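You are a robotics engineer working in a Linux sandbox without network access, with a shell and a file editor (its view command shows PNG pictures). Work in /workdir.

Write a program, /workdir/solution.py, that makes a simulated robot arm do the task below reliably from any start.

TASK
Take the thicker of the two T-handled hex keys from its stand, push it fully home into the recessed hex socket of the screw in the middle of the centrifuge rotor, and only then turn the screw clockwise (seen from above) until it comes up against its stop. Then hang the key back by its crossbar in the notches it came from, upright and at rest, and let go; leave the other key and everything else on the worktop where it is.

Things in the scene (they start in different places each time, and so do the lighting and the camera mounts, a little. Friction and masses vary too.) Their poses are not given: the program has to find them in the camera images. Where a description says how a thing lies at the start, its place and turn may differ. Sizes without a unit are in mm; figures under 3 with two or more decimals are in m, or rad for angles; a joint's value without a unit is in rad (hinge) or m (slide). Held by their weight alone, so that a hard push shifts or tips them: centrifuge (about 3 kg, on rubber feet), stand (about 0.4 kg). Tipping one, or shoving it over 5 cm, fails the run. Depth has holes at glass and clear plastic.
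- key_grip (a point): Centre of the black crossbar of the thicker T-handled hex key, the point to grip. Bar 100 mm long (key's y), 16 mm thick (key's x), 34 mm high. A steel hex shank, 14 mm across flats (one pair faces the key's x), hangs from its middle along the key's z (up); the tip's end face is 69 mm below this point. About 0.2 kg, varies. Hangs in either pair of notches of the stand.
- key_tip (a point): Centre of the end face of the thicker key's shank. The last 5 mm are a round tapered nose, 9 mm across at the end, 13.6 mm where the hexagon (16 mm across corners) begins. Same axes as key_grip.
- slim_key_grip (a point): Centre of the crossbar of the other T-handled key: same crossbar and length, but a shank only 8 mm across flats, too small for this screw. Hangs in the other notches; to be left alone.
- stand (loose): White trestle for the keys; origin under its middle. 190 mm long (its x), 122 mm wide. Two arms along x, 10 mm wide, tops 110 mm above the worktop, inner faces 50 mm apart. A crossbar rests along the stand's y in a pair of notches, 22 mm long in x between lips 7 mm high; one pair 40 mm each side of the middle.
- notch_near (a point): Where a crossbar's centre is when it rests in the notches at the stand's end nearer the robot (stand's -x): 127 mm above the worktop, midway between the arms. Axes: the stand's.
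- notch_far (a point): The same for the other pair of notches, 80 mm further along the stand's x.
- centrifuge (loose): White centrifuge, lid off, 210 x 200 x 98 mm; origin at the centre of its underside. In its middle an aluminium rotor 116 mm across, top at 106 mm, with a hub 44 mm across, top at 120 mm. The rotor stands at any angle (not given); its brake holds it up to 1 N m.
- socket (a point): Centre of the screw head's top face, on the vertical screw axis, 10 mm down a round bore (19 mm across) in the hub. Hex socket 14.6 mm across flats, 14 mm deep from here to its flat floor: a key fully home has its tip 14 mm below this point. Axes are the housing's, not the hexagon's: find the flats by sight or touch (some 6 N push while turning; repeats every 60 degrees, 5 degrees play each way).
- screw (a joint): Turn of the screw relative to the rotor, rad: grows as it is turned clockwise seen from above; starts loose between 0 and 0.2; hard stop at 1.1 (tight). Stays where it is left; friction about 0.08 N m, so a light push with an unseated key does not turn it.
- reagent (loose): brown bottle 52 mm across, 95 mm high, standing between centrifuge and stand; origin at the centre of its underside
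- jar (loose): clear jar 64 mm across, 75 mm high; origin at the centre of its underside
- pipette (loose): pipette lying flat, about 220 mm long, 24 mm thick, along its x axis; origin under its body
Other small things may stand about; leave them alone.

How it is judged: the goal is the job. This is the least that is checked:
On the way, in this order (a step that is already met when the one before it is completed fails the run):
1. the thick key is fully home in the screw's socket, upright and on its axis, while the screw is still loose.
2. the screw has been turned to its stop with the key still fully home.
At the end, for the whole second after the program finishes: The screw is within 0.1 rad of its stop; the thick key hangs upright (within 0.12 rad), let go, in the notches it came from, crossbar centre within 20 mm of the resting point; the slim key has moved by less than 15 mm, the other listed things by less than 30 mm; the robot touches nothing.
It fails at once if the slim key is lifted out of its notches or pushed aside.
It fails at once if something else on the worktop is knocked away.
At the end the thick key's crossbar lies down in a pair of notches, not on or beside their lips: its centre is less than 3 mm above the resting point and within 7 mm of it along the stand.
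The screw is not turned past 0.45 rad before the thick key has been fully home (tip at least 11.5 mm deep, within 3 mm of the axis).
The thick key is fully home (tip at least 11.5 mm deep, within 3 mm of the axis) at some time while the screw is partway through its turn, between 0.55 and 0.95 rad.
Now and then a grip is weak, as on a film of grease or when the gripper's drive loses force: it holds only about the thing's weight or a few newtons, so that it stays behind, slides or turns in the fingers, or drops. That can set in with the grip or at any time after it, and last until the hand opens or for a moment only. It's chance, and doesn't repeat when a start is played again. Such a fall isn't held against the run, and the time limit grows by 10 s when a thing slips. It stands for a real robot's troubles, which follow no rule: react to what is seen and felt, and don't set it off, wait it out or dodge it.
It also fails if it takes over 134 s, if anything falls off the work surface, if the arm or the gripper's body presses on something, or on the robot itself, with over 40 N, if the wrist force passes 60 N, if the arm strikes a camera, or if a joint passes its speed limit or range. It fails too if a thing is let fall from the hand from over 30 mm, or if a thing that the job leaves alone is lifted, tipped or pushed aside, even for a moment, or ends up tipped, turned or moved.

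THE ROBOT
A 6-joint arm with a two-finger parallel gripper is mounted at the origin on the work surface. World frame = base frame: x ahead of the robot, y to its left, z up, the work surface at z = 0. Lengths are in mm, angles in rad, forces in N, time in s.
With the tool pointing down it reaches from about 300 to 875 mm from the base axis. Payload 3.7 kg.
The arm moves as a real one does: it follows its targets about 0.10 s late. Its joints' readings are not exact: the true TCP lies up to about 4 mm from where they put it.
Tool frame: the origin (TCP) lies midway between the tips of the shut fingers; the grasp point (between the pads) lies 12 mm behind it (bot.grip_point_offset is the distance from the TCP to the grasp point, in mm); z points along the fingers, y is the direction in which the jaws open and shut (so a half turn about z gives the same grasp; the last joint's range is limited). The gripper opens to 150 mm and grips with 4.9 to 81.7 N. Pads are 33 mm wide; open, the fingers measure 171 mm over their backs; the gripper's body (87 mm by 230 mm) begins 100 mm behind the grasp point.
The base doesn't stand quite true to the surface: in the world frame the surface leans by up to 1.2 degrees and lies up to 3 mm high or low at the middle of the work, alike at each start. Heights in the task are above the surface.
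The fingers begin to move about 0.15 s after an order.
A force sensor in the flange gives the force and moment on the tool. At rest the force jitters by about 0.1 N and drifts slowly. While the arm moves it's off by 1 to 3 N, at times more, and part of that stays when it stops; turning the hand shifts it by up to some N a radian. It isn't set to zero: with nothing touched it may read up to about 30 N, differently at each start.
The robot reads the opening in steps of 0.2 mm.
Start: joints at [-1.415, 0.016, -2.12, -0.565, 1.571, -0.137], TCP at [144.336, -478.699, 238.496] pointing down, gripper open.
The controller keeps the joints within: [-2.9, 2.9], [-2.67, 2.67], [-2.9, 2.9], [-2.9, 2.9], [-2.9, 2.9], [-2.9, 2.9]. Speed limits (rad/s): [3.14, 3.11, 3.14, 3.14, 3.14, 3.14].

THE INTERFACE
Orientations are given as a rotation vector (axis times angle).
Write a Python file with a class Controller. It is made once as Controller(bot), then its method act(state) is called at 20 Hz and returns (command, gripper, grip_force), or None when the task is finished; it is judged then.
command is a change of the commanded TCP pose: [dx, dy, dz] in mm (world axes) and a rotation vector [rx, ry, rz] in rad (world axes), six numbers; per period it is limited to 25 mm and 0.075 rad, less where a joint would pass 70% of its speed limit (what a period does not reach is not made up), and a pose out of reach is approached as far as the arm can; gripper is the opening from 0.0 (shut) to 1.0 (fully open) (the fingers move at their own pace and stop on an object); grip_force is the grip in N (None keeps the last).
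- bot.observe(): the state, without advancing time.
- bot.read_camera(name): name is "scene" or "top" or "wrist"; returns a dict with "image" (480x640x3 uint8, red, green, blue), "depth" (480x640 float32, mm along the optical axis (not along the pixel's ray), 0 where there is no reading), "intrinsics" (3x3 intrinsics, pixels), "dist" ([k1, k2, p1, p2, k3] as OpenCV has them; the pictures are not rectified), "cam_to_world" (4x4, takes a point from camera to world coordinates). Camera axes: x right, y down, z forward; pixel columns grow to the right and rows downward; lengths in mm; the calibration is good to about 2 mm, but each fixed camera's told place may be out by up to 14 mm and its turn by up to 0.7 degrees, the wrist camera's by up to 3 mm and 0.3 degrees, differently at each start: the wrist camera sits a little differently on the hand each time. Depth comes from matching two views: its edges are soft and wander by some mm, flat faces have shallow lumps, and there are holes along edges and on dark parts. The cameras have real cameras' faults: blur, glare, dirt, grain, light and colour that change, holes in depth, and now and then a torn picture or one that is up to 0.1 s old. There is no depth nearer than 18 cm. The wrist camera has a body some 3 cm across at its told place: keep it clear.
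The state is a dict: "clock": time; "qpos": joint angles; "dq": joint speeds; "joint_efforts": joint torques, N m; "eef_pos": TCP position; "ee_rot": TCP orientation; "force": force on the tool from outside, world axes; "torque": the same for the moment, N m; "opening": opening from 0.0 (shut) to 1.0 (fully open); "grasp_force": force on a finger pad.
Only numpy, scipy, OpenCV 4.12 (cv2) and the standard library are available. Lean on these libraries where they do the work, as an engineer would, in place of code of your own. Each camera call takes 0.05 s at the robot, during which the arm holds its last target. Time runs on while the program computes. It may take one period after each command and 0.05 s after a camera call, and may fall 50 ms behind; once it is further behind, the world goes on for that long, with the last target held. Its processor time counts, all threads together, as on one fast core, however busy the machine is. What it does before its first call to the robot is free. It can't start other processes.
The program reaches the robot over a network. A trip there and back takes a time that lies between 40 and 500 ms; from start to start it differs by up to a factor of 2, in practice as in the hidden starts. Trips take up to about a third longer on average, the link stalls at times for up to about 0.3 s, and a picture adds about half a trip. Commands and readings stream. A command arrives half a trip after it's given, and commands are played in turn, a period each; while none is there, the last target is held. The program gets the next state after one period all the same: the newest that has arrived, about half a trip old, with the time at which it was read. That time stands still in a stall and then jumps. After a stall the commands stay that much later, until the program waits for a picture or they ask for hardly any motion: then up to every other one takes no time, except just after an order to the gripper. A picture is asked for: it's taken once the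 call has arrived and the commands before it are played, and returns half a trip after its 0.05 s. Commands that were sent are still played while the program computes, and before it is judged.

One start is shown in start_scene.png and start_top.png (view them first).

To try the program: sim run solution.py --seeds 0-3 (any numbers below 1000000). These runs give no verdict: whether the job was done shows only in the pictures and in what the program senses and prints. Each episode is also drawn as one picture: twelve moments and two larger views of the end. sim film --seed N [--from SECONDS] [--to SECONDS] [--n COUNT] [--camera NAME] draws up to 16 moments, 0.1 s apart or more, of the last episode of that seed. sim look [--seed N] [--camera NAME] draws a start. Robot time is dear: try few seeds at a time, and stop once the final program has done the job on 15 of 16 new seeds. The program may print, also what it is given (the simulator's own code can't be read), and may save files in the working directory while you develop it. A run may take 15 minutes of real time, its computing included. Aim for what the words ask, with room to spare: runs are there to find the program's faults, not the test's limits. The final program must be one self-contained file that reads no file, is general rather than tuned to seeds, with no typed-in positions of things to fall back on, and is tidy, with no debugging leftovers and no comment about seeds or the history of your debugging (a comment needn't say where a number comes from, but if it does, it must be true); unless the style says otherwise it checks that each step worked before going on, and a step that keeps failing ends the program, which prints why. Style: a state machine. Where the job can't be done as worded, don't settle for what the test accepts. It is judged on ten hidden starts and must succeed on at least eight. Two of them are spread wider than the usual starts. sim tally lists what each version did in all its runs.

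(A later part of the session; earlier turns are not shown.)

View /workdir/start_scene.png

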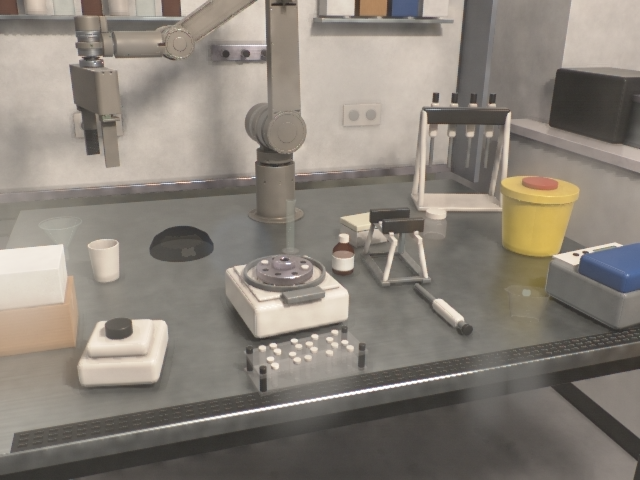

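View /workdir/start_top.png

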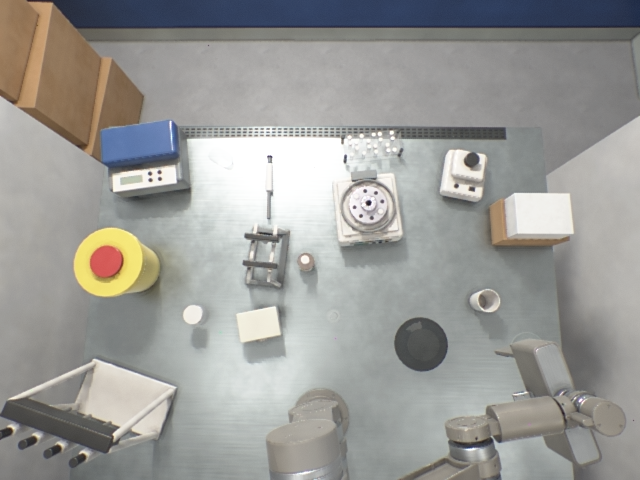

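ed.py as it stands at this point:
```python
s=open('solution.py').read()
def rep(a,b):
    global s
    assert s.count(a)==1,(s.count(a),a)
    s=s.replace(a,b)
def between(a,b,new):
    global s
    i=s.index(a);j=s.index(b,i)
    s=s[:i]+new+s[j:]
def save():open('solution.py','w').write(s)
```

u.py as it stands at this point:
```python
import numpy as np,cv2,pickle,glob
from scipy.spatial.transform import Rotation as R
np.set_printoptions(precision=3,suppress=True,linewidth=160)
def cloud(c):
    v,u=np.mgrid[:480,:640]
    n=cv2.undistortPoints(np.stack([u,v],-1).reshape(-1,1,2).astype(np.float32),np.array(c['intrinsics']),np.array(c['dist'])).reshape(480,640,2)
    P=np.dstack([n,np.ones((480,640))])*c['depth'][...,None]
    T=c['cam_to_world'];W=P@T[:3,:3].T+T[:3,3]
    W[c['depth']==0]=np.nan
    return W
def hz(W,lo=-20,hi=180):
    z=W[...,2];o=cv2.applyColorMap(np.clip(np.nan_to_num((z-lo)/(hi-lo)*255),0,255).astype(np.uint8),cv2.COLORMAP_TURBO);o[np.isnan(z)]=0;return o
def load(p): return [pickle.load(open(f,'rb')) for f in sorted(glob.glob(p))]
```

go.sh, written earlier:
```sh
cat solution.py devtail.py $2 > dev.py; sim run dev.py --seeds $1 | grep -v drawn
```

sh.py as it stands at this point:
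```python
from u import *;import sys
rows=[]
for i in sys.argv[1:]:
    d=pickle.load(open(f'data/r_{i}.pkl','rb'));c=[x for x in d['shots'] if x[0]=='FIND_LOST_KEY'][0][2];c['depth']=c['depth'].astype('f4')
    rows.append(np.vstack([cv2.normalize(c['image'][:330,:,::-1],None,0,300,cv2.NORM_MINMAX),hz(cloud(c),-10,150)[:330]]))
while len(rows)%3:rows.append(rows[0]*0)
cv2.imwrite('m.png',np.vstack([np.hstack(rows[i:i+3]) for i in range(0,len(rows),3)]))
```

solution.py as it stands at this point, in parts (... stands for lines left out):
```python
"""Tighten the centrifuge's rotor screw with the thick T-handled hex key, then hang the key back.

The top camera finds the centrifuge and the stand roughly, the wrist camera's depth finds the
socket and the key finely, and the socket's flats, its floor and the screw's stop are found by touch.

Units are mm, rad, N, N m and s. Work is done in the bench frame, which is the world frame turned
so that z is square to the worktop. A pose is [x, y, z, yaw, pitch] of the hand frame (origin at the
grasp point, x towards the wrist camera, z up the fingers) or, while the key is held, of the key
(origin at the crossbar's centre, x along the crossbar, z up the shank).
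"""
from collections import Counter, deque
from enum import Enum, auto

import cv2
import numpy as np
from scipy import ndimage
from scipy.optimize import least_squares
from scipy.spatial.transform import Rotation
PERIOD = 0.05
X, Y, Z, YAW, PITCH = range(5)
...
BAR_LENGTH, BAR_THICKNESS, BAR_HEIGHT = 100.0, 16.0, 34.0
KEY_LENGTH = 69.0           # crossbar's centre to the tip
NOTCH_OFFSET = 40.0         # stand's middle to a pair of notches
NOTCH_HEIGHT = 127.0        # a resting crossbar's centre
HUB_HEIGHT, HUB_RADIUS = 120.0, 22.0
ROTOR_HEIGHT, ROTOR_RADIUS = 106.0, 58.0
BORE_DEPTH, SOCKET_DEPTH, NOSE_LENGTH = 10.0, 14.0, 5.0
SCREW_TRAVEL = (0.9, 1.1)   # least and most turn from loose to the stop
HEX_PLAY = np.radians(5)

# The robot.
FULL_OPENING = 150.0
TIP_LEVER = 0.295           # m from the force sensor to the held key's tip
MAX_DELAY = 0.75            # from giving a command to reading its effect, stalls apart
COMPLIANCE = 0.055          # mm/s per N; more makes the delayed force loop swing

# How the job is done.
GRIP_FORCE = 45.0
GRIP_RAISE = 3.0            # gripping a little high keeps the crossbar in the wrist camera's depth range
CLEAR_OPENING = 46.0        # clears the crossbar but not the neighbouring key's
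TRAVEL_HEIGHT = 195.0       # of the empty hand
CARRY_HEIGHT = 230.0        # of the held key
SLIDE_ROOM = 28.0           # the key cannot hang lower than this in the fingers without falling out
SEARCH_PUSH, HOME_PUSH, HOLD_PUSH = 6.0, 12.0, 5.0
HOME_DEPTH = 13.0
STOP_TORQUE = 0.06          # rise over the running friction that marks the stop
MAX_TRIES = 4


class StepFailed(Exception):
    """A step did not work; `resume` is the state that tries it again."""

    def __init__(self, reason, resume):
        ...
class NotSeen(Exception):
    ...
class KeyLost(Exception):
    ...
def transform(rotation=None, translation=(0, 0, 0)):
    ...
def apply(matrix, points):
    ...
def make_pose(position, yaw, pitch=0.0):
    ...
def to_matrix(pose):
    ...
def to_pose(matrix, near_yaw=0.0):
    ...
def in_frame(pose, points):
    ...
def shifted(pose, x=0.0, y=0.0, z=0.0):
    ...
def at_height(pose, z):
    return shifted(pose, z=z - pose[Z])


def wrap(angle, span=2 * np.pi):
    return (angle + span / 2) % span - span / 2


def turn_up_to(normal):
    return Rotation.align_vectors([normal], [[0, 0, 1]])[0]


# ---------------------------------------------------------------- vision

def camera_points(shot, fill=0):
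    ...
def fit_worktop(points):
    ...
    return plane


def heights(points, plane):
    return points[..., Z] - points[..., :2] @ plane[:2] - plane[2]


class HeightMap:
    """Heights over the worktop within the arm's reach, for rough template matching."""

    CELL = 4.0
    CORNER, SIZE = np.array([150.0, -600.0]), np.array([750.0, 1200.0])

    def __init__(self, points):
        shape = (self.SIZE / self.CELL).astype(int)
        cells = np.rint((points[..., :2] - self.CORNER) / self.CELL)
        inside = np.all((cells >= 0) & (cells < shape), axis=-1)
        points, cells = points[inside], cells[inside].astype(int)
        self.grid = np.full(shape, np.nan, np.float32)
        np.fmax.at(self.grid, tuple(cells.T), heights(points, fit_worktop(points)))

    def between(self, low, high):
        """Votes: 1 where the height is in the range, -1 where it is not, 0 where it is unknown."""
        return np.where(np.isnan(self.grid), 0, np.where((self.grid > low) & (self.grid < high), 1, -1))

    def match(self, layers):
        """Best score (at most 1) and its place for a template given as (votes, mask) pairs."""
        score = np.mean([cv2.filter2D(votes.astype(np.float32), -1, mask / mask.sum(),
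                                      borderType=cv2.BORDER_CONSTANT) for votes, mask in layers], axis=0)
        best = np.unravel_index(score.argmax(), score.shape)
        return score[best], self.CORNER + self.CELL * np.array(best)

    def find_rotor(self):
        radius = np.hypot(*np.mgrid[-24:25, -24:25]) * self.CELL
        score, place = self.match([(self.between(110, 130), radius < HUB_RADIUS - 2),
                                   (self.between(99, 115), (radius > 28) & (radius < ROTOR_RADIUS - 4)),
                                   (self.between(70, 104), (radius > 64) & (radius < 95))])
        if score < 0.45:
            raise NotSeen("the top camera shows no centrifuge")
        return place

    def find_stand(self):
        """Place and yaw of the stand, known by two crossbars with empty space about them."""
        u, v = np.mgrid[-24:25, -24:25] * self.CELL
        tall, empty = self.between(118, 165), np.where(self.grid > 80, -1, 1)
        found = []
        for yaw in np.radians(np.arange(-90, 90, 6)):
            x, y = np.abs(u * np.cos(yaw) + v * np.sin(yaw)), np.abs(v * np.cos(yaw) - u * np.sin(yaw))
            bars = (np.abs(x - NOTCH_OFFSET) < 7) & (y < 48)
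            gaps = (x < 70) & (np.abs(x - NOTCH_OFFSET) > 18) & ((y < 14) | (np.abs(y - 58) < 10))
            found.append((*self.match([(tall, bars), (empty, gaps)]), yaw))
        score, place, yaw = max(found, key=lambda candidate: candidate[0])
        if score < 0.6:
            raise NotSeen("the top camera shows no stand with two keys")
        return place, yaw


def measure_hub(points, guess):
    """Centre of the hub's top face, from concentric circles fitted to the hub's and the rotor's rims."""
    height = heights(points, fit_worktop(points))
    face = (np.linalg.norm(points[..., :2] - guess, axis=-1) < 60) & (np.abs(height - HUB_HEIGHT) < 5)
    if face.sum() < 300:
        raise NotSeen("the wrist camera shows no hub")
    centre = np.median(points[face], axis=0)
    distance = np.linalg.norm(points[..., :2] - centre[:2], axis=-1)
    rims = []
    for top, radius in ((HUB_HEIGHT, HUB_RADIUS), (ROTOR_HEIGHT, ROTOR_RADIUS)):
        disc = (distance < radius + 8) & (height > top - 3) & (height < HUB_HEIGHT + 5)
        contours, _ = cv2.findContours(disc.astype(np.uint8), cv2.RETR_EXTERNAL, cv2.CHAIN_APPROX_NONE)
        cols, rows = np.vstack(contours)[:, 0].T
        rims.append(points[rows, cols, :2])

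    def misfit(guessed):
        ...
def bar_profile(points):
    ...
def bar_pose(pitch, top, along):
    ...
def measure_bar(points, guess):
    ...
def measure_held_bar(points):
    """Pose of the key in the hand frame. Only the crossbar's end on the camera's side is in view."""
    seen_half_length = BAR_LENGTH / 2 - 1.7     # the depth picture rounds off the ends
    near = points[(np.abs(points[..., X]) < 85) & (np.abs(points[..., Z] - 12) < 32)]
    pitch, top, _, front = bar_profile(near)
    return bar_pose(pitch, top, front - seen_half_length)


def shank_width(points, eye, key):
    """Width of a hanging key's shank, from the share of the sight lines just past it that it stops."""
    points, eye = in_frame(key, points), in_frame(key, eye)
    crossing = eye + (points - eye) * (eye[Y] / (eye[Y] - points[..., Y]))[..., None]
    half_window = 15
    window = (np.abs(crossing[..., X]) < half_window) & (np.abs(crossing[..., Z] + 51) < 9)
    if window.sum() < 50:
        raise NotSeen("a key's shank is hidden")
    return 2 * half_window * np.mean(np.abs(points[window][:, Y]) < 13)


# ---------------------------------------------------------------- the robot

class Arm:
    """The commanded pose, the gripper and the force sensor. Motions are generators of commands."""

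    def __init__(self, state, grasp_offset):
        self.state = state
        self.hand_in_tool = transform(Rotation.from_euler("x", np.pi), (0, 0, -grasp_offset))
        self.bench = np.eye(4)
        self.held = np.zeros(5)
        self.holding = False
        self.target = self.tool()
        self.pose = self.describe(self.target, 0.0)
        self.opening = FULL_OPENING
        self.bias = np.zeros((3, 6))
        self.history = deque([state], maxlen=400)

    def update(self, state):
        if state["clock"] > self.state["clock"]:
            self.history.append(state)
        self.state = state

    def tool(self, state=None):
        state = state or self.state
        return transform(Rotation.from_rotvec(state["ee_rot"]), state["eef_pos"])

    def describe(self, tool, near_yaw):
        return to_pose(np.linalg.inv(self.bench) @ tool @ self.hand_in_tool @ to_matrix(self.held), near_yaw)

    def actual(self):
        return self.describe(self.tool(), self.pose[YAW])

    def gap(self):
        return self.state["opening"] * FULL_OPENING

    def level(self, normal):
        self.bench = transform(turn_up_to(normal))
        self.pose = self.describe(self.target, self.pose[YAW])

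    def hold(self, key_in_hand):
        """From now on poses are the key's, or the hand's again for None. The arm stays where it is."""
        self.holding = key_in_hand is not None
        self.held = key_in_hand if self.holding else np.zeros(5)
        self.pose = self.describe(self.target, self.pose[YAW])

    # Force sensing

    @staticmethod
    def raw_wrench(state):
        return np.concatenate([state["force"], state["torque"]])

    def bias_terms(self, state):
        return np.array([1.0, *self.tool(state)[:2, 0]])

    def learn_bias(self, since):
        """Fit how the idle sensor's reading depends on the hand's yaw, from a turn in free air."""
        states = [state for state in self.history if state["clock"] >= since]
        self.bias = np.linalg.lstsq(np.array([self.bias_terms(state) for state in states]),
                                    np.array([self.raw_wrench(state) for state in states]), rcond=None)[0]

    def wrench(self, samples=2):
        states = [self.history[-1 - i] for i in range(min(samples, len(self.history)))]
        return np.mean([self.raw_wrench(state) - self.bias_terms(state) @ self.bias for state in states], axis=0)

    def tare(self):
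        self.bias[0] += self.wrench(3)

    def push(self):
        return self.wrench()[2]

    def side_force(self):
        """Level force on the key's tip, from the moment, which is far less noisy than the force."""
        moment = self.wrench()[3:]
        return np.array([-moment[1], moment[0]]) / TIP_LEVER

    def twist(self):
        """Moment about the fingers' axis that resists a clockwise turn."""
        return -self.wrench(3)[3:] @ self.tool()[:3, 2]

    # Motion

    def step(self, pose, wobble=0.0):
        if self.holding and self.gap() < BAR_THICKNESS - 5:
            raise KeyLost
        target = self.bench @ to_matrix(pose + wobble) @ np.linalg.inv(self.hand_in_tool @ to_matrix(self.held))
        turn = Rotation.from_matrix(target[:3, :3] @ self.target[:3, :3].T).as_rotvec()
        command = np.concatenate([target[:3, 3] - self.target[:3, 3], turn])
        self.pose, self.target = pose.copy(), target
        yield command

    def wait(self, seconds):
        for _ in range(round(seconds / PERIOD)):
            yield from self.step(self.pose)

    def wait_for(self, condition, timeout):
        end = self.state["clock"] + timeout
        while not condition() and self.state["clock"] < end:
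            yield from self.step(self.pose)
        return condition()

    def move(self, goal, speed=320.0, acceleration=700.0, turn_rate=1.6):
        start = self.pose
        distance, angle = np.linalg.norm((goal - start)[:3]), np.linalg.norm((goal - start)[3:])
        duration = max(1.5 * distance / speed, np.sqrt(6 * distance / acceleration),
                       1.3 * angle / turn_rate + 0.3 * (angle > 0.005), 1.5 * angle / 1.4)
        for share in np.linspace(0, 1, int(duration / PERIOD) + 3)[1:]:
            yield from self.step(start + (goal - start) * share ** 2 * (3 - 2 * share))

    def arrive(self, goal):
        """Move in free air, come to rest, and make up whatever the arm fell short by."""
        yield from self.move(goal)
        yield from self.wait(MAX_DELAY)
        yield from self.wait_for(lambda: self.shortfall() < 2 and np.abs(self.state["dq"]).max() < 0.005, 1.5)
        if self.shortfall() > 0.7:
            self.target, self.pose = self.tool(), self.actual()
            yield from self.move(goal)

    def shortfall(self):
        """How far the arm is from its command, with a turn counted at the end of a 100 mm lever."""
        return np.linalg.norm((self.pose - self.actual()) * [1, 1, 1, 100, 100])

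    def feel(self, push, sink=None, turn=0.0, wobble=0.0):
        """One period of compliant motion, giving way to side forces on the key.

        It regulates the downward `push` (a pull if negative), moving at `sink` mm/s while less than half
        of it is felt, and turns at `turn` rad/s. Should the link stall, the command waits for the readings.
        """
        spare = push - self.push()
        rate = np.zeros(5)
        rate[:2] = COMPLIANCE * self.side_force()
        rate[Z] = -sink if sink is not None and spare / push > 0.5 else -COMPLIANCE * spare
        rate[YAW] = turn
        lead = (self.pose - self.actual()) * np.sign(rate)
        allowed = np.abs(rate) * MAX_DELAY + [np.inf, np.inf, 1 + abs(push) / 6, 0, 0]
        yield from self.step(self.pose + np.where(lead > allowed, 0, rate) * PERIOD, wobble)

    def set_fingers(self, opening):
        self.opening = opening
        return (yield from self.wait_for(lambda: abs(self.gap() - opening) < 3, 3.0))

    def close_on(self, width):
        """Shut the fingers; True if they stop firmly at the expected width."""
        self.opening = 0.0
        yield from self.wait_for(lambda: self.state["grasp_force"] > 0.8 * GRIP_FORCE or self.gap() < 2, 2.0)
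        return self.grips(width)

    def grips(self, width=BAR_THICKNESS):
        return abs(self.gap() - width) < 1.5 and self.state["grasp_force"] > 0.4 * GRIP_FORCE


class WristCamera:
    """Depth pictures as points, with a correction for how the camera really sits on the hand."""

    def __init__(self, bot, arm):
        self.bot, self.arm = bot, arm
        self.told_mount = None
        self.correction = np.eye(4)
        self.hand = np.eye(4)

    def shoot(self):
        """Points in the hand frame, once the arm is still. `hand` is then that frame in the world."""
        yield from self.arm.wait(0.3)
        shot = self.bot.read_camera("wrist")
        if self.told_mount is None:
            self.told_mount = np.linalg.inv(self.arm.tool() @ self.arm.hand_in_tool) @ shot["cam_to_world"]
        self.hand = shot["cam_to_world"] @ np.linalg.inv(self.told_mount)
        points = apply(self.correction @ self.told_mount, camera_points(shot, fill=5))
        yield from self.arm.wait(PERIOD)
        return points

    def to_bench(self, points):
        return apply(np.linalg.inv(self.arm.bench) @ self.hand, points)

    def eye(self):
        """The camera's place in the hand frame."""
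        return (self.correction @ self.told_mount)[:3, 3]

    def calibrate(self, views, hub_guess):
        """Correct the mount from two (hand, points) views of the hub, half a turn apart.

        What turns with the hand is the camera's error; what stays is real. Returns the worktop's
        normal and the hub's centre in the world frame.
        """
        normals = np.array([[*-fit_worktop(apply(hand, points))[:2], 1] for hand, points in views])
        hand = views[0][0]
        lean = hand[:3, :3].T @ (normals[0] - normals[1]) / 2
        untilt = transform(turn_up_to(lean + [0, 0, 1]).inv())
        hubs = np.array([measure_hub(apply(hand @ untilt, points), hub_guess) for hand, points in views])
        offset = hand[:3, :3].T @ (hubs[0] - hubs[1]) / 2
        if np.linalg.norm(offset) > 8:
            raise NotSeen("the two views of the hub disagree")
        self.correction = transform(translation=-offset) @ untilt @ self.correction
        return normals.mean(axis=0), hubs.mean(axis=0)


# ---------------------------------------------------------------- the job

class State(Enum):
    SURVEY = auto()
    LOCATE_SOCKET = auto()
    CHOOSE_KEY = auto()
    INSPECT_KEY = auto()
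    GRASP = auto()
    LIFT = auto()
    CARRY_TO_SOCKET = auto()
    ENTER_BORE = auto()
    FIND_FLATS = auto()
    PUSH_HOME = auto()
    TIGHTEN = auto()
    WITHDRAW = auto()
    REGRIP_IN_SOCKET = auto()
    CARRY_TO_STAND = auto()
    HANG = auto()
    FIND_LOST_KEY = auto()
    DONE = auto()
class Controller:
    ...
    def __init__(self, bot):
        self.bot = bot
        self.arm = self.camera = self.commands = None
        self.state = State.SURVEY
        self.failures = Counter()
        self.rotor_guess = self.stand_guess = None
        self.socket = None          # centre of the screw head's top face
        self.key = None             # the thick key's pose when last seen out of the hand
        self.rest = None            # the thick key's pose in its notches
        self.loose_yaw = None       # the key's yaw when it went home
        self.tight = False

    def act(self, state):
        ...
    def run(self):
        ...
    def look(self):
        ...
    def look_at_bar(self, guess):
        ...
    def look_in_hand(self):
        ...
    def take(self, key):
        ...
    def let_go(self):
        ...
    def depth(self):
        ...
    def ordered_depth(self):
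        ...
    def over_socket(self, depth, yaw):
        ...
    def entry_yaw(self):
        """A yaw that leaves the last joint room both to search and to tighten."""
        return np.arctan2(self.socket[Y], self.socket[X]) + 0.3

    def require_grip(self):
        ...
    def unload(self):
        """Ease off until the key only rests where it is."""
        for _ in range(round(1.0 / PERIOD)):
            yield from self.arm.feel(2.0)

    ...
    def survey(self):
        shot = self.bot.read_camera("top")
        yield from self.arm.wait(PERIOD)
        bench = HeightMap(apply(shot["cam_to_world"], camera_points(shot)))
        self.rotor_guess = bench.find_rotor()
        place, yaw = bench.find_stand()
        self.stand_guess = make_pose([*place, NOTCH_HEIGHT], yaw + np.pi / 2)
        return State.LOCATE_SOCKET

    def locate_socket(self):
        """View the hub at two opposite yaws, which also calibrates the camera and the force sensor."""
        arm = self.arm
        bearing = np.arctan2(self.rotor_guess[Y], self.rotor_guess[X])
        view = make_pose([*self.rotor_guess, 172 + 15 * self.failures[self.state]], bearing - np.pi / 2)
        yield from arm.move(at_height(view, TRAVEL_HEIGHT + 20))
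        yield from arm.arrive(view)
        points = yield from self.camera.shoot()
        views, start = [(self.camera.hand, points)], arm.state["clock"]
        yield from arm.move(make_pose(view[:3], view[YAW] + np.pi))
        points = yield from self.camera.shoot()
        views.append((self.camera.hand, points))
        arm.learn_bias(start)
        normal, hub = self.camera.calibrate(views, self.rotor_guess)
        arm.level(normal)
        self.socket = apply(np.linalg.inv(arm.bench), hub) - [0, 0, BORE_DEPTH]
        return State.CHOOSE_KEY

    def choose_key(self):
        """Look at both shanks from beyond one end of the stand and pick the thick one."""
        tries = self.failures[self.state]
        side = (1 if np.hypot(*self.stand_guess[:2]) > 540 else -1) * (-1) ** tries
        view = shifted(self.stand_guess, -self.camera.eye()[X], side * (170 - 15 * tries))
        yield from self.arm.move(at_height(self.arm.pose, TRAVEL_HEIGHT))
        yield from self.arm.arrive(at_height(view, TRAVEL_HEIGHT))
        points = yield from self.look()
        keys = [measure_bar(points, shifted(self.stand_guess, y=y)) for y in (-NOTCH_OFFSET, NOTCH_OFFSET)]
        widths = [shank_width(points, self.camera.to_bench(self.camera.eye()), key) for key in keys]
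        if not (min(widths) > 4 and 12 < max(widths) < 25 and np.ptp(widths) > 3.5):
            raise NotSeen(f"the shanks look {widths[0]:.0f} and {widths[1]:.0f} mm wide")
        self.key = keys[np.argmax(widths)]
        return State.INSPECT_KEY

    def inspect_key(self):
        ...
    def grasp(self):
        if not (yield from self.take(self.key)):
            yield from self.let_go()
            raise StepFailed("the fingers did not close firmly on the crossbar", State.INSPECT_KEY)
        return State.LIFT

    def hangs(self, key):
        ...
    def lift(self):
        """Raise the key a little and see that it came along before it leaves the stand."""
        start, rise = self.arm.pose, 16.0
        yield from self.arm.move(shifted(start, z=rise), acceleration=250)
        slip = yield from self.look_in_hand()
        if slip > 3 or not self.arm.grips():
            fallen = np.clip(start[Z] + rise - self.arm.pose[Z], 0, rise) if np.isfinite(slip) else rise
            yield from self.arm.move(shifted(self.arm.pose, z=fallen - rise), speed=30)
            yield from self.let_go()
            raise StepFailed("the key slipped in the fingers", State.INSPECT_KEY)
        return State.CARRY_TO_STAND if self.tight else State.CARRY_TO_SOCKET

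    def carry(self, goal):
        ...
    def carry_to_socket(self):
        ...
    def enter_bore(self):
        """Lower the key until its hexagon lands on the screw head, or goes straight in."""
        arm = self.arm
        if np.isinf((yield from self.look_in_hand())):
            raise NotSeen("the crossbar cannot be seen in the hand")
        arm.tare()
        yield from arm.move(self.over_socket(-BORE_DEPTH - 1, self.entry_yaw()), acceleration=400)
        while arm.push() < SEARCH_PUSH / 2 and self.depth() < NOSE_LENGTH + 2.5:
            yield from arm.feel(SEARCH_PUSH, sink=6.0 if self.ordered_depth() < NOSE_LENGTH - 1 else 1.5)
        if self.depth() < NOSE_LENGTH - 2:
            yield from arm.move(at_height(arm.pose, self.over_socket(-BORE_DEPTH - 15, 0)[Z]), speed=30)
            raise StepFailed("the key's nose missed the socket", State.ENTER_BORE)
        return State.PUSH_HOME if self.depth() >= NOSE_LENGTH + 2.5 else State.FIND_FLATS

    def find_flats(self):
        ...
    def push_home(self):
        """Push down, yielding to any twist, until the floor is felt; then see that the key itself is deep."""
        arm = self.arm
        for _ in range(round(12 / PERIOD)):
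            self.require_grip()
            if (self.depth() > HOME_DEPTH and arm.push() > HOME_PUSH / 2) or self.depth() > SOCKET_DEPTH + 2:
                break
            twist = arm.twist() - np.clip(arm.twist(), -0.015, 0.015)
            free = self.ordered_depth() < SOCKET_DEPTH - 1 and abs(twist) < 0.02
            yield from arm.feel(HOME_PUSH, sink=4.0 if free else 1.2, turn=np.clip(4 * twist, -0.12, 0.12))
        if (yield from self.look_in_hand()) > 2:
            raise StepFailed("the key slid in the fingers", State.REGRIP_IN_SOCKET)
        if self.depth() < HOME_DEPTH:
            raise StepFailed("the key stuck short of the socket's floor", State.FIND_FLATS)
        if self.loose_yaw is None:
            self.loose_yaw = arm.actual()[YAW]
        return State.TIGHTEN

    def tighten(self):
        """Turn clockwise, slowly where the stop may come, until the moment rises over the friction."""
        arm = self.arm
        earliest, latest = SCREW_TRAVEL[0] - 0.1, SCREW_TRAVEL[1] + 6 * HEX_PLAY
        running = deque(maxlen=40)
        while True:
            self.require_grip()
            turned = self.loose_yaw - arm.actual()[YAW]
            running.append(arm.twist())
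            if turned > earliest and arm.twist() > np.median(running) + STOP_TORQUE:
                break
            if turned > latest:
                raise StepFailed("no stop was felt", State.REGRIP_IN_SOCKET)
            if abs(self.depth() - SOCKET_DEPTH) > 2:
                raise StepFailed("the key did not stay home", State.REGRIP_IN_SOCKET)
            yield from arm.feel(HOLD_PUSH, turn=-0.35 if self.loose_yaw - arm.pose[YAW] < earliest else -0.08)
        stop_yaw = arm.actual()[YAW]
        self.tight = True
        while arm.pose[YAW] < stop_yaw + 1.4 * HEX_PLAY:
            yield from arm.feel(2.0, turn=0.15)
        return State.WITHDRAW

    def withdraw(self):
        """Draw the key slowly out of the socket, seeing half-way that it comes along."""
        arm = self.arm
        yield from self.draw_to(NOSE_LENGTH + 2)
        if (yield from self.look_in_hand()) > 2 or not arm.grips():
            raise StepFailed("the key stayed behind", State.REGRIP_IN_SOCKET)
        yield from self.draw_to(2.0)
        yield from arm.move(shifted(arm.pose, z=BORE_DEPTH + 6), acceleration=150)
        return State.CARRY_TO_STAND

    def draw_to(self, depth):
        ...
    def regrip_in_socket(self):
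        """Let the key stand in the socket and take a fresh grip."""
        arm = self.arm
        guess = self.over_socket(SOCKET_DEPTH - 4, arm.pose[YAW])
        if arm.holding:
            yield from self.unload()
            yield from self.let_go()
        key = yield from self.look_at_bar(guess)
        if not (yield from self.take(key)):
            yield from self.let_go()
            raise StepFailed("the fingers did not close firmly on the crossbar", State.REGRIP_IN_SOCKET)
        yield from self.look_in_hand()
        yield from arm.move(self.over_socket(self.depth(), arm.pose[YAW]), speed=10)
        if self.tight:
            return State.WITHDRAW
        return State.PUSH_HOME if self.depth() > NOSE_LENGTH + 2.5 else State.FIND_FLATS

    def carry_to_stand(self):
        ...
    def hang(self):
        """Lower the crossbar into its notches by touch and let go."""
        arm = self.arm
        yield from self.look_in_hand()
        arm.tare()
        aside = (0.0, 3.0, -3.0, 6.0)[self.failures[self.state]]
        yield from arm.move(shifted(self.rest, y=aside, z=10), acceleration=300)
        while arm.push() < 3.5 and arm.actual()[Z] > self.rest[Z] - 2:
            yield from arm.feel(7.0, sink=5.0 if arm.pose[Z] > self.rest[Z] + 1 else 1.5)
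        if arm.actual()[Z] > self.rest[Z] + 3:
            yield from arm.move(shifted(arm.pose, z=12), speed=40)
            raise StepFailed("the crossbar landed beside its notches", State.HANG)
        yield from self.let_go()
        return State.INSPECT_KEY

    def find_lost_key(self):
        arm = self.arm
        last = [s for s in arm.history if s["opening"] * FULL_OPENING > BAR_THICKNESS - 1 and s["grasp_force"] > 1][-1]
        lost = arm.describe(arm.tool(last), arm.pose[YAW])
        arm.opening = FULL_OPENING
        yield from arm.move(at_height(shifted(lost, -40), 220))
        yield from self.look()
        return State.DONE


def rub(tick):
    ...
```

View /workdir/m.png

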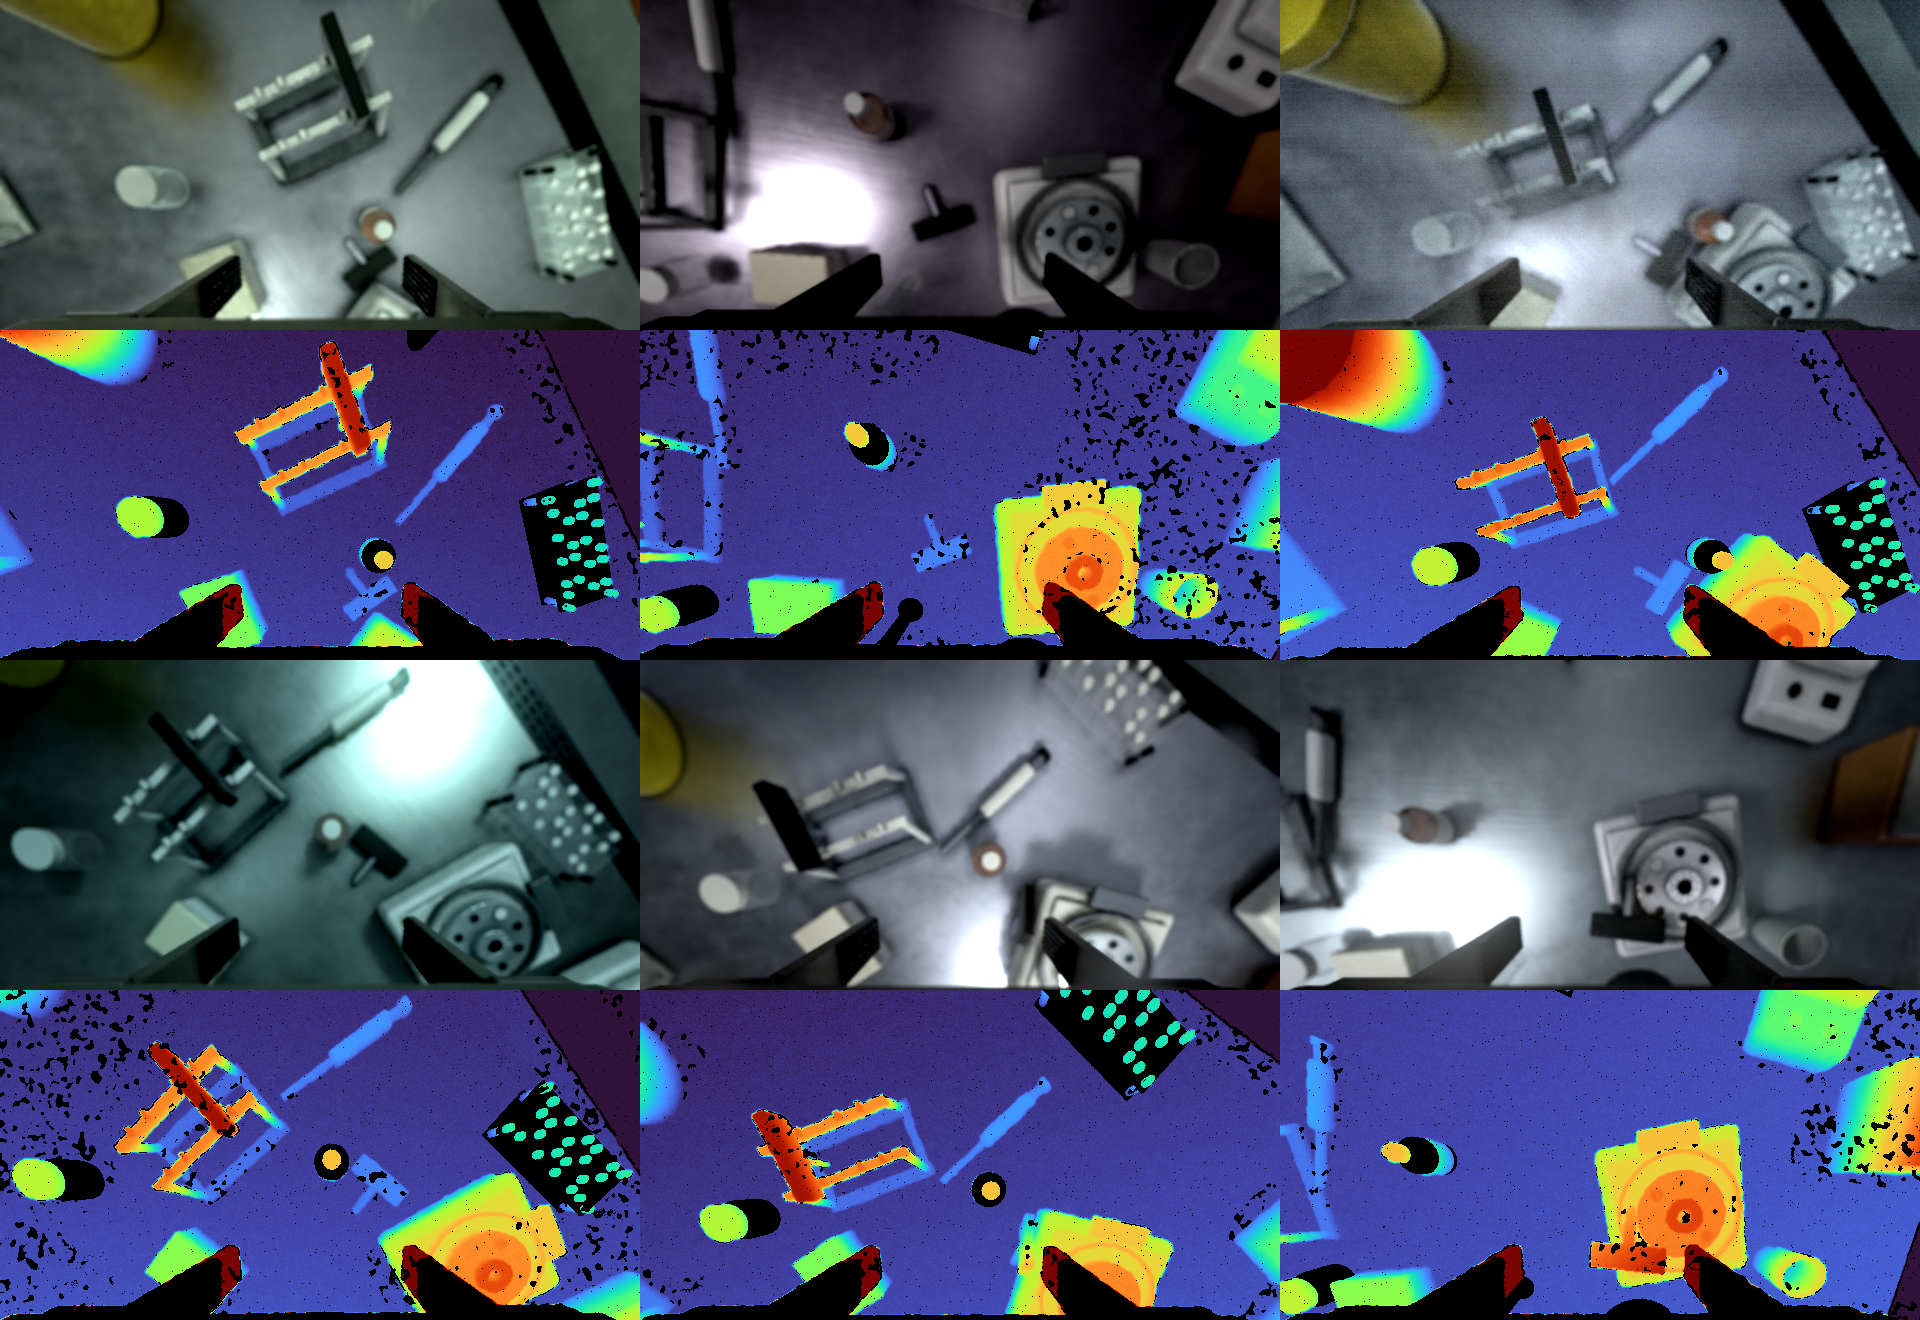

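```bash
cd /workdir; python3 - <<'E'
from ed import *
rep("STOP_TORQUE = 0.06 ","SLIP = 2.5                  # a shift in the fingers that is more than measuring noise\nSTOP_TORQUE = 0.06 ")
rep("HEX_PLAY = np","SCREW_FRICTION = 0.08\nHEX_PLAY = np")
rep("""    return bar_pose(pitch, top, front - seen_half_length)""","""    if abs(front - seen_half_length) > 18:
        raise NotSeen("the crossbar's end is not in view")
    return bar_pose(pitch, top, front - seen_half_length)""")
rep("""    def set_fingers""",'''    def untwist(self):
        """The rate of turn that gives way to a twist on the key."""
        twist = self.twist()
        return np.clip(4 * (twist - np.clip(twist, -0.015, 0.015)), -0.12, 0.12)

    def set_fingers''')
rep("""            twist = arm.twist() - np.clip(arm.twist(), -0.015, 0.015)
            free = self.ordered_depth() < SOCKET_DEPTH - 1 and abs(twist) < 0.02
            yield from arm.feel(HOME_PUSH, sink=4.0 if free else 1.2, turn=np.clip(4 * twist, -0.12, 0.12))""",
"""            free = self.ordered_depth() < SOCKET_DEPTH - 1 and abs(arm.twist()) < 0.035
            yield from arm.feel(HOME_PUSH, sink=4.0 if free else 1.2, turn=arm.untwist())""")
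rep("yield from self.arm.feel(2.0)","yield from self.arm.feel(2.0, turn=self.arm.untwist())")
between("        start, rise = self.arm.pose, 16.0","            yield from self.let_go()",'''        start = self.arm.pose
        yield from self.arm.move(shifted(start, z=16), acceleration=250)
        if (yield from self.look_in_hand()) > SLIP + 1 or not self.arm.grips():
            yield from self.arm.move(at_height(self.arm.pose, start[Z] + 1), speed=30)
''')
rep("if (yield from self.look_in_hand()) > 2:","if (yield from self.look_in_hand()) > SLIP:")
rep("if (yield from self.look_in_hand()) > 2 or","if (yield from self.look_in_hand()) > SLIP or")
rep("""        if self.depth() < NOSE_LENGTH - 2:
""","""        if self.depth() < NOSE_LENGTH - 2:
            yield from self.look_in_hand()
        if self.depth() < NOSE_LENGTH - 2:
""")
rep("""        if arm.actual()[Z] > self.rest[Z] + 3:
""","""        if arm.actual()[Z] > self.rest[Z] + 3:
            yield from self.look_in_hand()
        if arm.actual()[Z] > self.rest[Z] + 3:
""")
rep("running = deque(maxlen=40)","running = deque(maxlen=60)")
rep("np.median(running) + STOP_TORQUE","max(np.median(running), SCREW_FRICTION) + STOP_TORQUE")
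rep("""        key = yield from self.look_at_bar(guess)
""","""        key = yield from self.look_at_bar(guess)
        key = shifted(key, y=in_frame(key, self.socket)[Y])     # the jaws right a key that leans towards one
""")
rep("""        arm.opening = FULL_OPENING
""","""        if np.linalg.norm(lost[:2] - self.socket[:2]) < 20:
            yield from self.let_go()
            return State.REGRIP_IN_SOCKET
        if np.linalg.norm(lost[:2] - self.rest[:2]) < 20:
            yield from self.let_go()
            return State.INSPECT_KEY
        arm.opening = FULL_OPENING
""")
save()
E
bash go.sh 12-23 > out.txt; grep -vE "^ +[0-9.]+ (SURVEY|LOCATE|CHOOSE|GRASP|LIFT|CARRY|ENTER|HANG|INSPECT)|printed|hub=|^ +bar=\[[^]]*\]$|^ +held_bar=\[[^]]*\]$" out.txt | sed 's/(forces.*limit)//'; grep -o "held_bar=[^]]*" out.txt | tr -d '[' | cut -d= -f2| awk '{printf "%s/%s ",$1,$3}'
```

```text
seed 12: ran (64.63 s, 0.17 s of it while the program computed)
  peaks : {'wrist_N': 12.47, 'joint_speed': 0.43}
           bar=[488.67 370.58 133.29   2.3    0.  ] bar=[426.96 321.71 133.52   2.3    0.  ] shank_width=10.85 shank_width=16.64
    30.6 FIND_FLATS depth 6.0 off [ 0.34 -0.25] yaw -0.14
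    32.7 PUSH_HOME depth 8.4 off [0.51 0.12] yaw -0.04
    36.7 TIGHTEN depth 14.5 off [ 0.05 -0.14] yaw 0.02
    45.1 WITHDRAW depth 14.4 off [-0.12  0.24] yaw -1.05
    Done: the screw is at its stop and the key hangs in its notches.
    63.0 DONE
    id 34976937748
seed 13: ran (66.48 s, 0.14 s of it while the program computed)
  peaks : {'wrist_N': 16.03, 'joint_speed': 0.43}
           bar=[522.97 242.96 133.63   0.73   0.  ] bar=[474.33 303.54 133.34   0.74   0.  ] shank_width=9.95 shank_width=14.33
    32.2 FIND_FLATS depth 5.3 off [0.38 0.08] yaw 0.11
    35.1 PUSH_HOME depth 6.7 off [-0.98  0.07] yaw 0.47
    39.8 TIGHTEN depth 14.1 off [ 0.03 -0.15] yaw 0.56
    48.0 WITHDRAW depth 14.1 off [-0.27  0.28] yaw -0.50
    Done: the screw is at its stop and the key hangs in its notches.
    64.8 DONE
    id 34944816344
seed 14: ran (65.53 s, 0.12 s of it while the program computed)
  peaks : {'wrist_N': 12.99, 'joint_speed': 0.43}
           bar=[511.5  146.86 134.56   1.84   0.  ] bar=[435.99 124.06 134.18   1.85  -0.  ] shank_width=10.2 shank_width=15.97
    32.1 PUSH_HOME depth 7.6 off [ 0.13 -0.13] yaw -0.08
    36.4 TIGHTEN depth 14.8 off [ 0.76 -0.41] yaw -0.09
    45.5 WITHDRAW depth 14.7 off [ 0.1  -0.63] yaw -1.25
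    Done: the screw is at its stop and the key hangs in its notches.
    63.9 DONE
    id 34944173305
seed 15: ran (65.14 s, 0.17 s of it while the program computed)
  peaks : {'wrist_N': 11.27, 'joint_speed': 0.43}
           bar=[468.79 310.91 135.23   1.94   0.  ] bar=[394.98 282.62 134.89   1.93   0.01] shank_width=9.1 shank_width=15.31
    30.9 FIND_FLATS depth 5.7 off [0.32 0.01] yaw 0.15
    32.8 PUSH_HOME depth 7.9 off [0.46 0.07] yaw 0.24
    37.0 TIGHTEN depth 14.3 off [0.47 0.01] yaw 0.30
    46.4 WITHDRAW depth 14.3 off [ 0.11 -0.  ] yaw -0.87
    Done: the screw is at its stop and the key hangs in its notches.
    63.5 DONE
    id 34944808424
seed 16: ran (68.45 s, 0.13 s of it while the program computed)
  peaks : {'wrist_N': 11.99, 'joint_speed': 0.43}
           bar=[544.76 287.75 133.15   1.48   0.  ] bar=[466.33 291.55 133.09   1.48   0.  ] shank_width=8.8 shank_width=16.83
    31.6 FIND_FLATS depth 4.8 off [0.29 0.03] yaw -0.01
    35.0 PUSH_HOME depth 6.3 off [0.62 0.31] yaw 0.33
    39.1 TIGHTEN depth 13.7 off [0.95 0.09] yaw 0.41
    50.0 WITHDRAW depth 13.7 off [ 1.05 -0.22] yaw -0.85
    Done: the screw is at its stop and the key hangs in its notches.
    66.7 DONE
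    id 16933875858
seed 17: ran (64.25 s, 0.16 s of it while the program computed)
  peaks : {'wrist_N': 10.68, 'joint_speed': 0.43}
           bar=[616.04 197.83 133.06   1.61   0.  ] bar=[538.32 188.49 133.2    1.6    0.  ] shank_width=9.17 shank_width=17.17
    28.3 FIND_FLATS depth 4.8 off [ 0.12 -0.18] yaw -0.25
    30.4 PUSH_HOME depth 6.7 off [ 0.45 -0.28] yaw -0.17
    34.1 TIGHTEN depth 13.5 off [ 0.61 -0.04] yaw -0.34
    46.1 WITHDRAW depth 13.3 off [ 0.46 -0.51] yaw -1.71
    Done: the screw is at its stop and the key hangs in its notches.
    62.7 DONE
    id 18845256422
seed 18: ran (70.03 s, 0.16 s of it while the program computed)
  peaks : {'wrist_N': 13.05, 'joint_speed': 0.43}
           bar=[432.59 390.49 133.24   1.32   0.  ] bar=[355.7  407.74 133.09   1.33   0.  ] shank_width=14.63 shank_width=9.1
    33.5 FIND_FLATS depth 5.2 off [ 0.3  -0.06] yaw -0.07
    34.4 PUSH_HOME depth 6.8 off [ 0.24 -0.04] yaw -0.06
    39.8 TIGHTEN depth 14.0 off [ 0.93 -0.17] yaw -0.28
    50.7 WITHDRAW depth 14.0 off [ 0.3  -0.36] yaw -1.55
    Done: the screw is at its stop and the key hangs in its notches.
    68.2 DONE
    id 18818194644
seed 19: ran (64.64 s, 0.35 s of it while the program computed)
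  peaks : {'wrist_N': 12.41, 'joint_speed': 0.43}
           bar=[432.83 309.42 132.18   2.1    0.  ] bar=[363.47 271.17 131.85   2.1    0.01] shank_width=7.87 shank_width=14.63
    30.8 FIND_FLATS depth 5.2 off [0.26 0.26] yaw -0.09
    32.8 PUSH_HOME depth 7.3 off [0.7  0.21] yaw -0.01
    36.4 TIGHTEN depth 13.9 off [ 1.12 -0.25] yaw 0.02
    46.2 WITHDRAW depth 13.8 off [ 0.32 -0.96] yaw -1.18
    Done: the screw is at its stop and the key hangs in its notches.
    63.1 DONE
    id 21263945115
seed 20: ran (64.01 s, 0.14 s of it while the program computed)
  peaks : {'wrist_N': 13.26, 'joint_speed': 0.43}
           bar=[543.91 136.46 133.65   0.85   0.  ] bar=[482.1  184.31 133.53   0.85   0.  ] shank_width=15.94 shank_width=8.12
    31.7 PUSH_HOME depth 7.5 off [ 0.16 -0.09] yaw -0.19
    35.3 TIGHTEN depth 13.9 off [ 0.61 -0.42] yaw -0.19
    46.2 WITHDRAW depth 13.8 off [ 0.25 -0.05] yaw -1.47
    Done: the screw is at its stop and the key hangs in its notches.
    62.3 DONE
    id 8750447427
seed 21: ran (65.25 s, 0.14 s of it while the program computed)
  peaks : {'wrist_N': 17.19, 'joint_speed': 0.43}
           bar=[656.43 142.18 133.88   0.63   0.  ] bar=[611.96 207.95 133.77   0.64  -0.  ] shank_width=16.84 shank_width=7.91
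    31.1 FIND_FLATS depth 5.6 off [ 0.27 -0.2 ] yaw -0.02
    35.3 PUSH_HOME depth 7.4 off [0.27 0.07] yaw 0.42
    39.6 TIGHTEN depth 14.3 off [0.54 0.05] yaw 0.46
    46.6 WITHDRAW depth 14.3 off [0.36 0.16] yaw -0.52
    Done: the screw is at its stop and the key hangs in its notches.
    63.6 DONE
    id 9709741717
seed 22: ran (62.13 s, 0.14 s of it while the program computed)
  peaks : {'wrist_N': 11.56, 'joint_speed': 0.43}
           bar=[545.35 399.68 130.63   2.32   0.  ] bar=[485.92 346.33 130.62   2.32   0.  ] shank_width=8.33 shank_width=16.74
    30.8 PUSH_HOME depth 7.6 off [ 0.31 -0.06] yaw -0.08
    34.0 TIGHTEN depth 13.9 off [ 1.31 -0.29] yaw -0.09
    43.2 WITHDRAW depth 13.9 off [ 0.73 -0.64] yaw -1.25
    Done: the screw is at its stop and the key hangs in its notches.
    60.5 DONE
    id 11034483955
seed 23: ran (67.78 s, 0.21 s of it while the program computed)
  peaks : {'wrist_N': 14.95, 'joint_speed': 0.43}
           bar=[491.63 289.7  134.71   1.31   0.  ] bar=[416.77 310.69 134.44   1.3    0.  ] shank_width=8.69 shank_width=17.24
    30.6 FIND_FLATS depth 5.1 off [0.35 0.1 ] yaw -0.08
    34.8 PUSH_HOME depth 6.8 off [0.55 0.41] yaw 0.40
    38.8 TIGHTEN depth 14.0 off [0.55 0.36] yaw 0.49
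    49.9 WITHDRAW depth 13.9 off [0.65 0.47] yaw -0.79
    Done: the screw is at its stop and the key hangs in its notches.
    66.1 DONE
    id 12554459457
12 run
-0.23/-3.28 0.25/-3.31 -0.31/-3.23 0.24/-3.27 0.27/-3.26 -0.19/-2.42 -0.04/-2.42 -0.26/-2.37 0.38/-2.34 -0.2/-2.35 -1.02/-3.49 -0.45/-3.53 -0.38/-3.57 -0.42/-3.51 -0.37/-3.5 -0.84/-3.31 -0.8/-3.29 -0.75/-3.31 -0.7/-3.29 -0.84/-3.3 0.55/-1.88 1.16/-1.92 1.16/-1.93 1.18/-1.93 0.62/-1.91 -0.43/-1.85 -0.38/-1.85 -0.39/-1.84 -0.39/-1.86 -0.41/-1.87 0.33/-2.35 0.13/-2.28 0.68/-2.34 0.12/-2.33 0.22/-2.35 -0.24/-2.6 -0.31/-2.62 -0.2/-2.6 0.23/-2.63 -0.16/-2.59 0.58/-1.73 0.37/-1.72 0.35/-1.72 0.29/-1.7 0.33/-1.69 1.23/-2.54 1.32/-2.51 1.28/-2.47 1.21/-2.6 0.81/-2.58 1.1/-2.29 1.14/-2.25 1.25/-2.27 1.25/-2.23 1.2/-2.23 1.01/-2.01 1.07/-1.99 1./-2.06 1.03/-2. 0.96/-2.04
```

```bash
cd /workdir; cp solution.py v2.py; python3 - <<'E'
from ed import *
between("class HeightMap:","    def between(",'''class HeightMap:
    """Heights over the worktop on a grid (NaN where unknown), for template matching."""

    def __init__(self, points, centre, size, cell=4.0):
        self.cell, self.corner = cell, np.subtract(centre, np.divide(size, 2))
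        self.grid = np.full(np.divide(size, cell).astype(int), np.nan, np.float32)
        cells = np.rint((points[..., :2] - self.corner) / cell)
        inside = np.all((cells >= 0) & (cells < self.grid.shape), axis=-1)
        np.fmax.at(self.grid, tuple(cells[inside].astype(int).T), heights(points[inside], fit_worktop(points)))

    def distances(self, place):
        return np.linalg.norm(np.moveaxis(np.indices(self.grid.shape), 0, -1) * self.cell + self.corner - place, axis=-1)

    def tallest(self, place, radius):
        return np.nanmax(self.grid[self.distances(place) < radius], initial=0)

    def template_axes(self, reach, yaw=0.0):
        """Coordinates of a template's cells along its own axes."""
        count = int(reach / self.cell)
        u, v = np.mgrid[-count:count + 1, -count:count + 1] * self.cell
        return u * np.cos(yaw) + v * np.sin(yaw), v * np.cos(yaw) - u * np.sin(yaw)

''')
rep("self.CORNER + self.CELL * np.array(best)","self.corner + self.cell * np.array(best)")
rep("np.hypot(*np.mgrid[-24:25, -24:25]) * self.CELL","np.hypot(*self.template_axes(96))")
rep("        u, v = np.mgrid[-24:25, -24:25] * self.CELL\n","")
rep("x, y = np.abs(u * np.cos(yaw) + v * np.sin(yaw)), np.abs(v * np.cos(yaw) - u * np.sin(yaw))","x, y = np.abs(self.template_axes(96, yaw))")
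rep("""        return place, yaw

""",'''        return place, yaw

    def find_lying_key(self):
        """Place of a lying key's crossbar and the direction of its shank."""
        raised, flat = self.between(8, 50), self.between(-np.inf, 8)
        found = []
        for yaw in np.radians(np.arange(0, 360, 2 * self.cell)):
            x, y = self.template_axes(82, yaw)
            off_bar = np.maximum(np.abs(x) - BAR_HEIGHT / 2, np.abs(y) - BAR_LENGTH / 2)
            off_shank = np.maximum(np.abs(x - 42) - 25, np.abs(y) - 7)
            outside = np.abs(np.minimum(off_bar, off_shank) - 5.5) < 4.5
            found.append((*self.match([(raised, off_bar < 0), (raised, off_shank < 0), (flat, outside)]), yaw))
        score, place, yaw = max(found, key=lambda candidate: candidate[0])
        if score < 0.5:
            raise NotSeen("no key is seen lying flat")
        return place, yaw

''')
rep("""

# ---------------------------------------------------------------- the robot
""",'''

def measure_lying_key(points, earlier, near, size, cell):
    """Pose of a lying key (x along its shank, z up its thickness), as something that `earlier` lacks."""
    now, before = (HeightMap(view, near[:2], (size, size), cell) for view in (points, earlier))
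    now.grid -= ndimage.maximum_filter(np.nan_to_num(before.grid), 2)
    place, yaw = now.find_lying_key()
    x, y, z = np.moveaxis(in_frame(make_pose([*place, 0], yaw), points), -1, 0)
    face = (np.abs(x) < BAR_HEIGHT / 2 - 6) & (np.abs(y) < BAR_LENGTH / 2 - 8)
    slope, top = np.polyfit(x[face], z[face], 1)
    return make_pose([*place, top - BAR_THICKNESS / 2], yaw, -np.arctan(slope))


def hand_fits(points, pose, opening):
    """Whether the open fingers and the gripper's body can come down to a pose without touching anything."""
    x, y, z = np.moveaxis(in_frame(pose, points), -1, 0)
    margin = np.where(z > 20, 10, 2)        # depth misses the glass round a tall bottle's cap
    fingers = (np.abs(x) < 16.5 + margin) & (np.abs(np.abs(y) - opening / 2 - 5) < 5 + margin) & (z > -10)
    body = (np.abs(x) < 50) & (np.abs(y) < 122) & (z > 96)
    return np.sum((fingers | body) & (z < 140)) < 25


# ---------------------------------------------------------------- the robot
''')
rep("""    def level(self, normal):
        self.bench = transform(turn_up_to(normal))
""","""    def level(self, normal, on_worktop):
        unit = normal / np.linalg.norm(normal)
        self.bench = transform(turn_up_to(unit), unit * (unit @ on_worktop))
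""")
rep("so that z is square to the worktop.","and shifted so that z is the height over the worktop.")
rep("arm.level(normal)","arm.level(normal, hub - [0, 0, HUB_HEIGHT])")
rep("""        self.socket = apply(np.linalg.inv(arm.bench), hub) - [0, 0, BORE_DEPTH]
""","""        self.socket = apply(np.linalg.inv(arm.bench), hub) - [0, 0, BORE_DEPTH]
        self.bare_rotor = np.vstack([apply(np.linalg.inv(arm.bench) @ hand, points) for hand, points in views])
""")
rep("TRAVEL_HEIGHT = 195.0","TRAVEL_HEIGHT = 190.0")
rep("CARRY_HEIGHT = 230.0","CARRY_HEIGHT = 242.0")
rep("""        bench = HeightMap(apply(shot["cam_to_world"], camera_points(shot)))
        self.rotor_guess = bench.find_rotor()
        place, yaw = bench.find_stand()
        self.stand_guess = make_pose([*place, NOTCH_HEIGHT], yaw + np.pi / 2)
""","""        self.overview = HeightMap(apply(shot["cam_to_world"], camera_points(shot)), *WORK_AREA)
        self.rotor_guess = self.overview.find_rotor()
        place, yaw = self.overview.find_stand()
        self.stand_guess = make_pose([*place, NOTCH_HEIGHT], hand_yaw(yaw + np.pi / 2, place, 0.5))
""")
rep("FULL_OPENING = 150.0\n","FULL_OPENING = 150.0\nWORK_AREA = (525, 0), (750, 1200)   # centre and size of the rectangle about its reach\nEASY_REACH = 560.0          # the middle of its reach\n")
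rep("def turn_up_to",'''def bearing(place):
    return np.arctan2(place[Y], place[X])


def hand_yaw(yaw, place, lead=0.0):
    """Of two opposite yaws, the one nearer to pointing away from the base, turned left by `lead`."""
    middle = bearing(place) + lead
    return middle + wrap(yaw - middle, np.pi)


def turn_up_to''')
rep("np.arctan2(self.socket[Y], self.socket[X]) + 0.3","bearing(self.socket) + 0.3")
rep("        bearing = np.arctan2(self.rotor_guess[Y], self.rotor_guess[X])\n","")
rep("view = make_pose([*self.rotor_guess, 172 + 15 * self.failures[self.state]], bearing - np.pi / 2)","height = 172 + 15 * self.failures[self.state]\n        view = make_pose([*self.rotor_guess, height], bearing(self.rotor_guess) - np.pi / 2)")
between("        side = (1 if np.hypot","        points = yield from self.look()",'''        views = [shifted(self.stand_guess, -self.camera.eye()[X], side * (170 - 15 * tries)) for side in (-1, 1)]
        views = [view for view in views if self.overview.tallest(view[:2], 110) < TRAVEL_HEIGHT - 25]
        if not views:
            raise NotSeen("there is no room to look at the shanks")
        views.sort(key=lambda view: abs(np.hypot(*view[:2]) - EASY_REACH))
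        yield from self.arm.move(at_height(self.arm.pose, TRAVEL_HEIGHT))
        yield from self.arm.arrive(at_height(views[tries % len(views)], TRAVEL_HEIGHT))
''')
rep("        self.rotor_guess = self.stand_guess = None\n","        self.overview = self.rotor_guess = self.stand_guess = None\n        self.bare_rotor = None      # points of the centrifuge before anything could fall on it\n")
save()
E
python3 - <<'E'
from u import *;import solution as S,time
ims=[]
for i in '41578894939 41551769386 41677282792 41675373044 71512928143 72908568990'.split():
    d=pickle.load(open(f'data/r_{i}.pkl','rb'))
    def pts(c):
        c['depth']=c['depth'].astype('f4');return S.apply(np.linalg.inv(d['bench'])@c['cam_to_world']@np.linalg.inv(d['mount'])@d['corr']@d['mount'],S.camera_points(c,5))
    E=np.vstack([pts(x[2]) for x in d['shots'] if x[0]=='LOCATE_SOCKET']);c=d['shots'][-1][2];P=pts(c);t=time.time()
    try:
        k=S.measure_lying_key(P,E,d['log'][-1]['pose'],600,4);t1=time.time();k2=S.measure_lying_key(P,E,k,200,2)
        g=S.make_pose(k2[:3]+[0,0,7.5],k2[3])
        print(k,k2,t1-t,time.time()-t1,S.hand_fits(P,g,112),[S.hand_fits(P,S.shifted(g,y=y)+[0,0,0,np.pi/2,0],48) for y in(-29,29)])
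    except S.NotSeen as e:print(e)
for d in load('data/s0*')[:3]:
    t0=time.time();h=S.HeightMap(S.apply(d['top']['cam_to_world'],S.camera_points(d['top'])),*S.WORK_AREA);print(h.find_rotor(),h.find_stand(),time.time()-t0,h.tallest([450,560],80))
E
```

```text
[514.804  31.472  16.369   1.536  -0.818] [516.804  29.472  16.075   1.606  -0.802] 0.3012888431549072 0.44454193115234375 False [np.False_, np.False_]
[417.984 -79.175 120.753   0.559  -0.006] [419.984 -77.175 123.786   0.559  -0.517] 0.2888059616088867 0.4363856315612793 False [np.True_, np.False_]
no key is seen lying flat
[620.478   9.995  14.35    3.211   0.009] [618.478  11.995  14.355   3.281   0.018] 0.30667853355407715 0.455610990524292 False [np.True_, np.True_]
no key is seen lying flat
no key is seen lying flat
[ 502. -104.] (array([566., 224.]), np.float64(0.0)) 0.3179359436035156 188.58965
[ 534. -260.] (array([422., 248.]), np.float64(0.4188790204786391)) 0.32752442359924316 191.98744
[ 526. -304.] (array([550., 284.]), np.float64(-0.20943951023931956)) 0.300199031829834 190.45424
```

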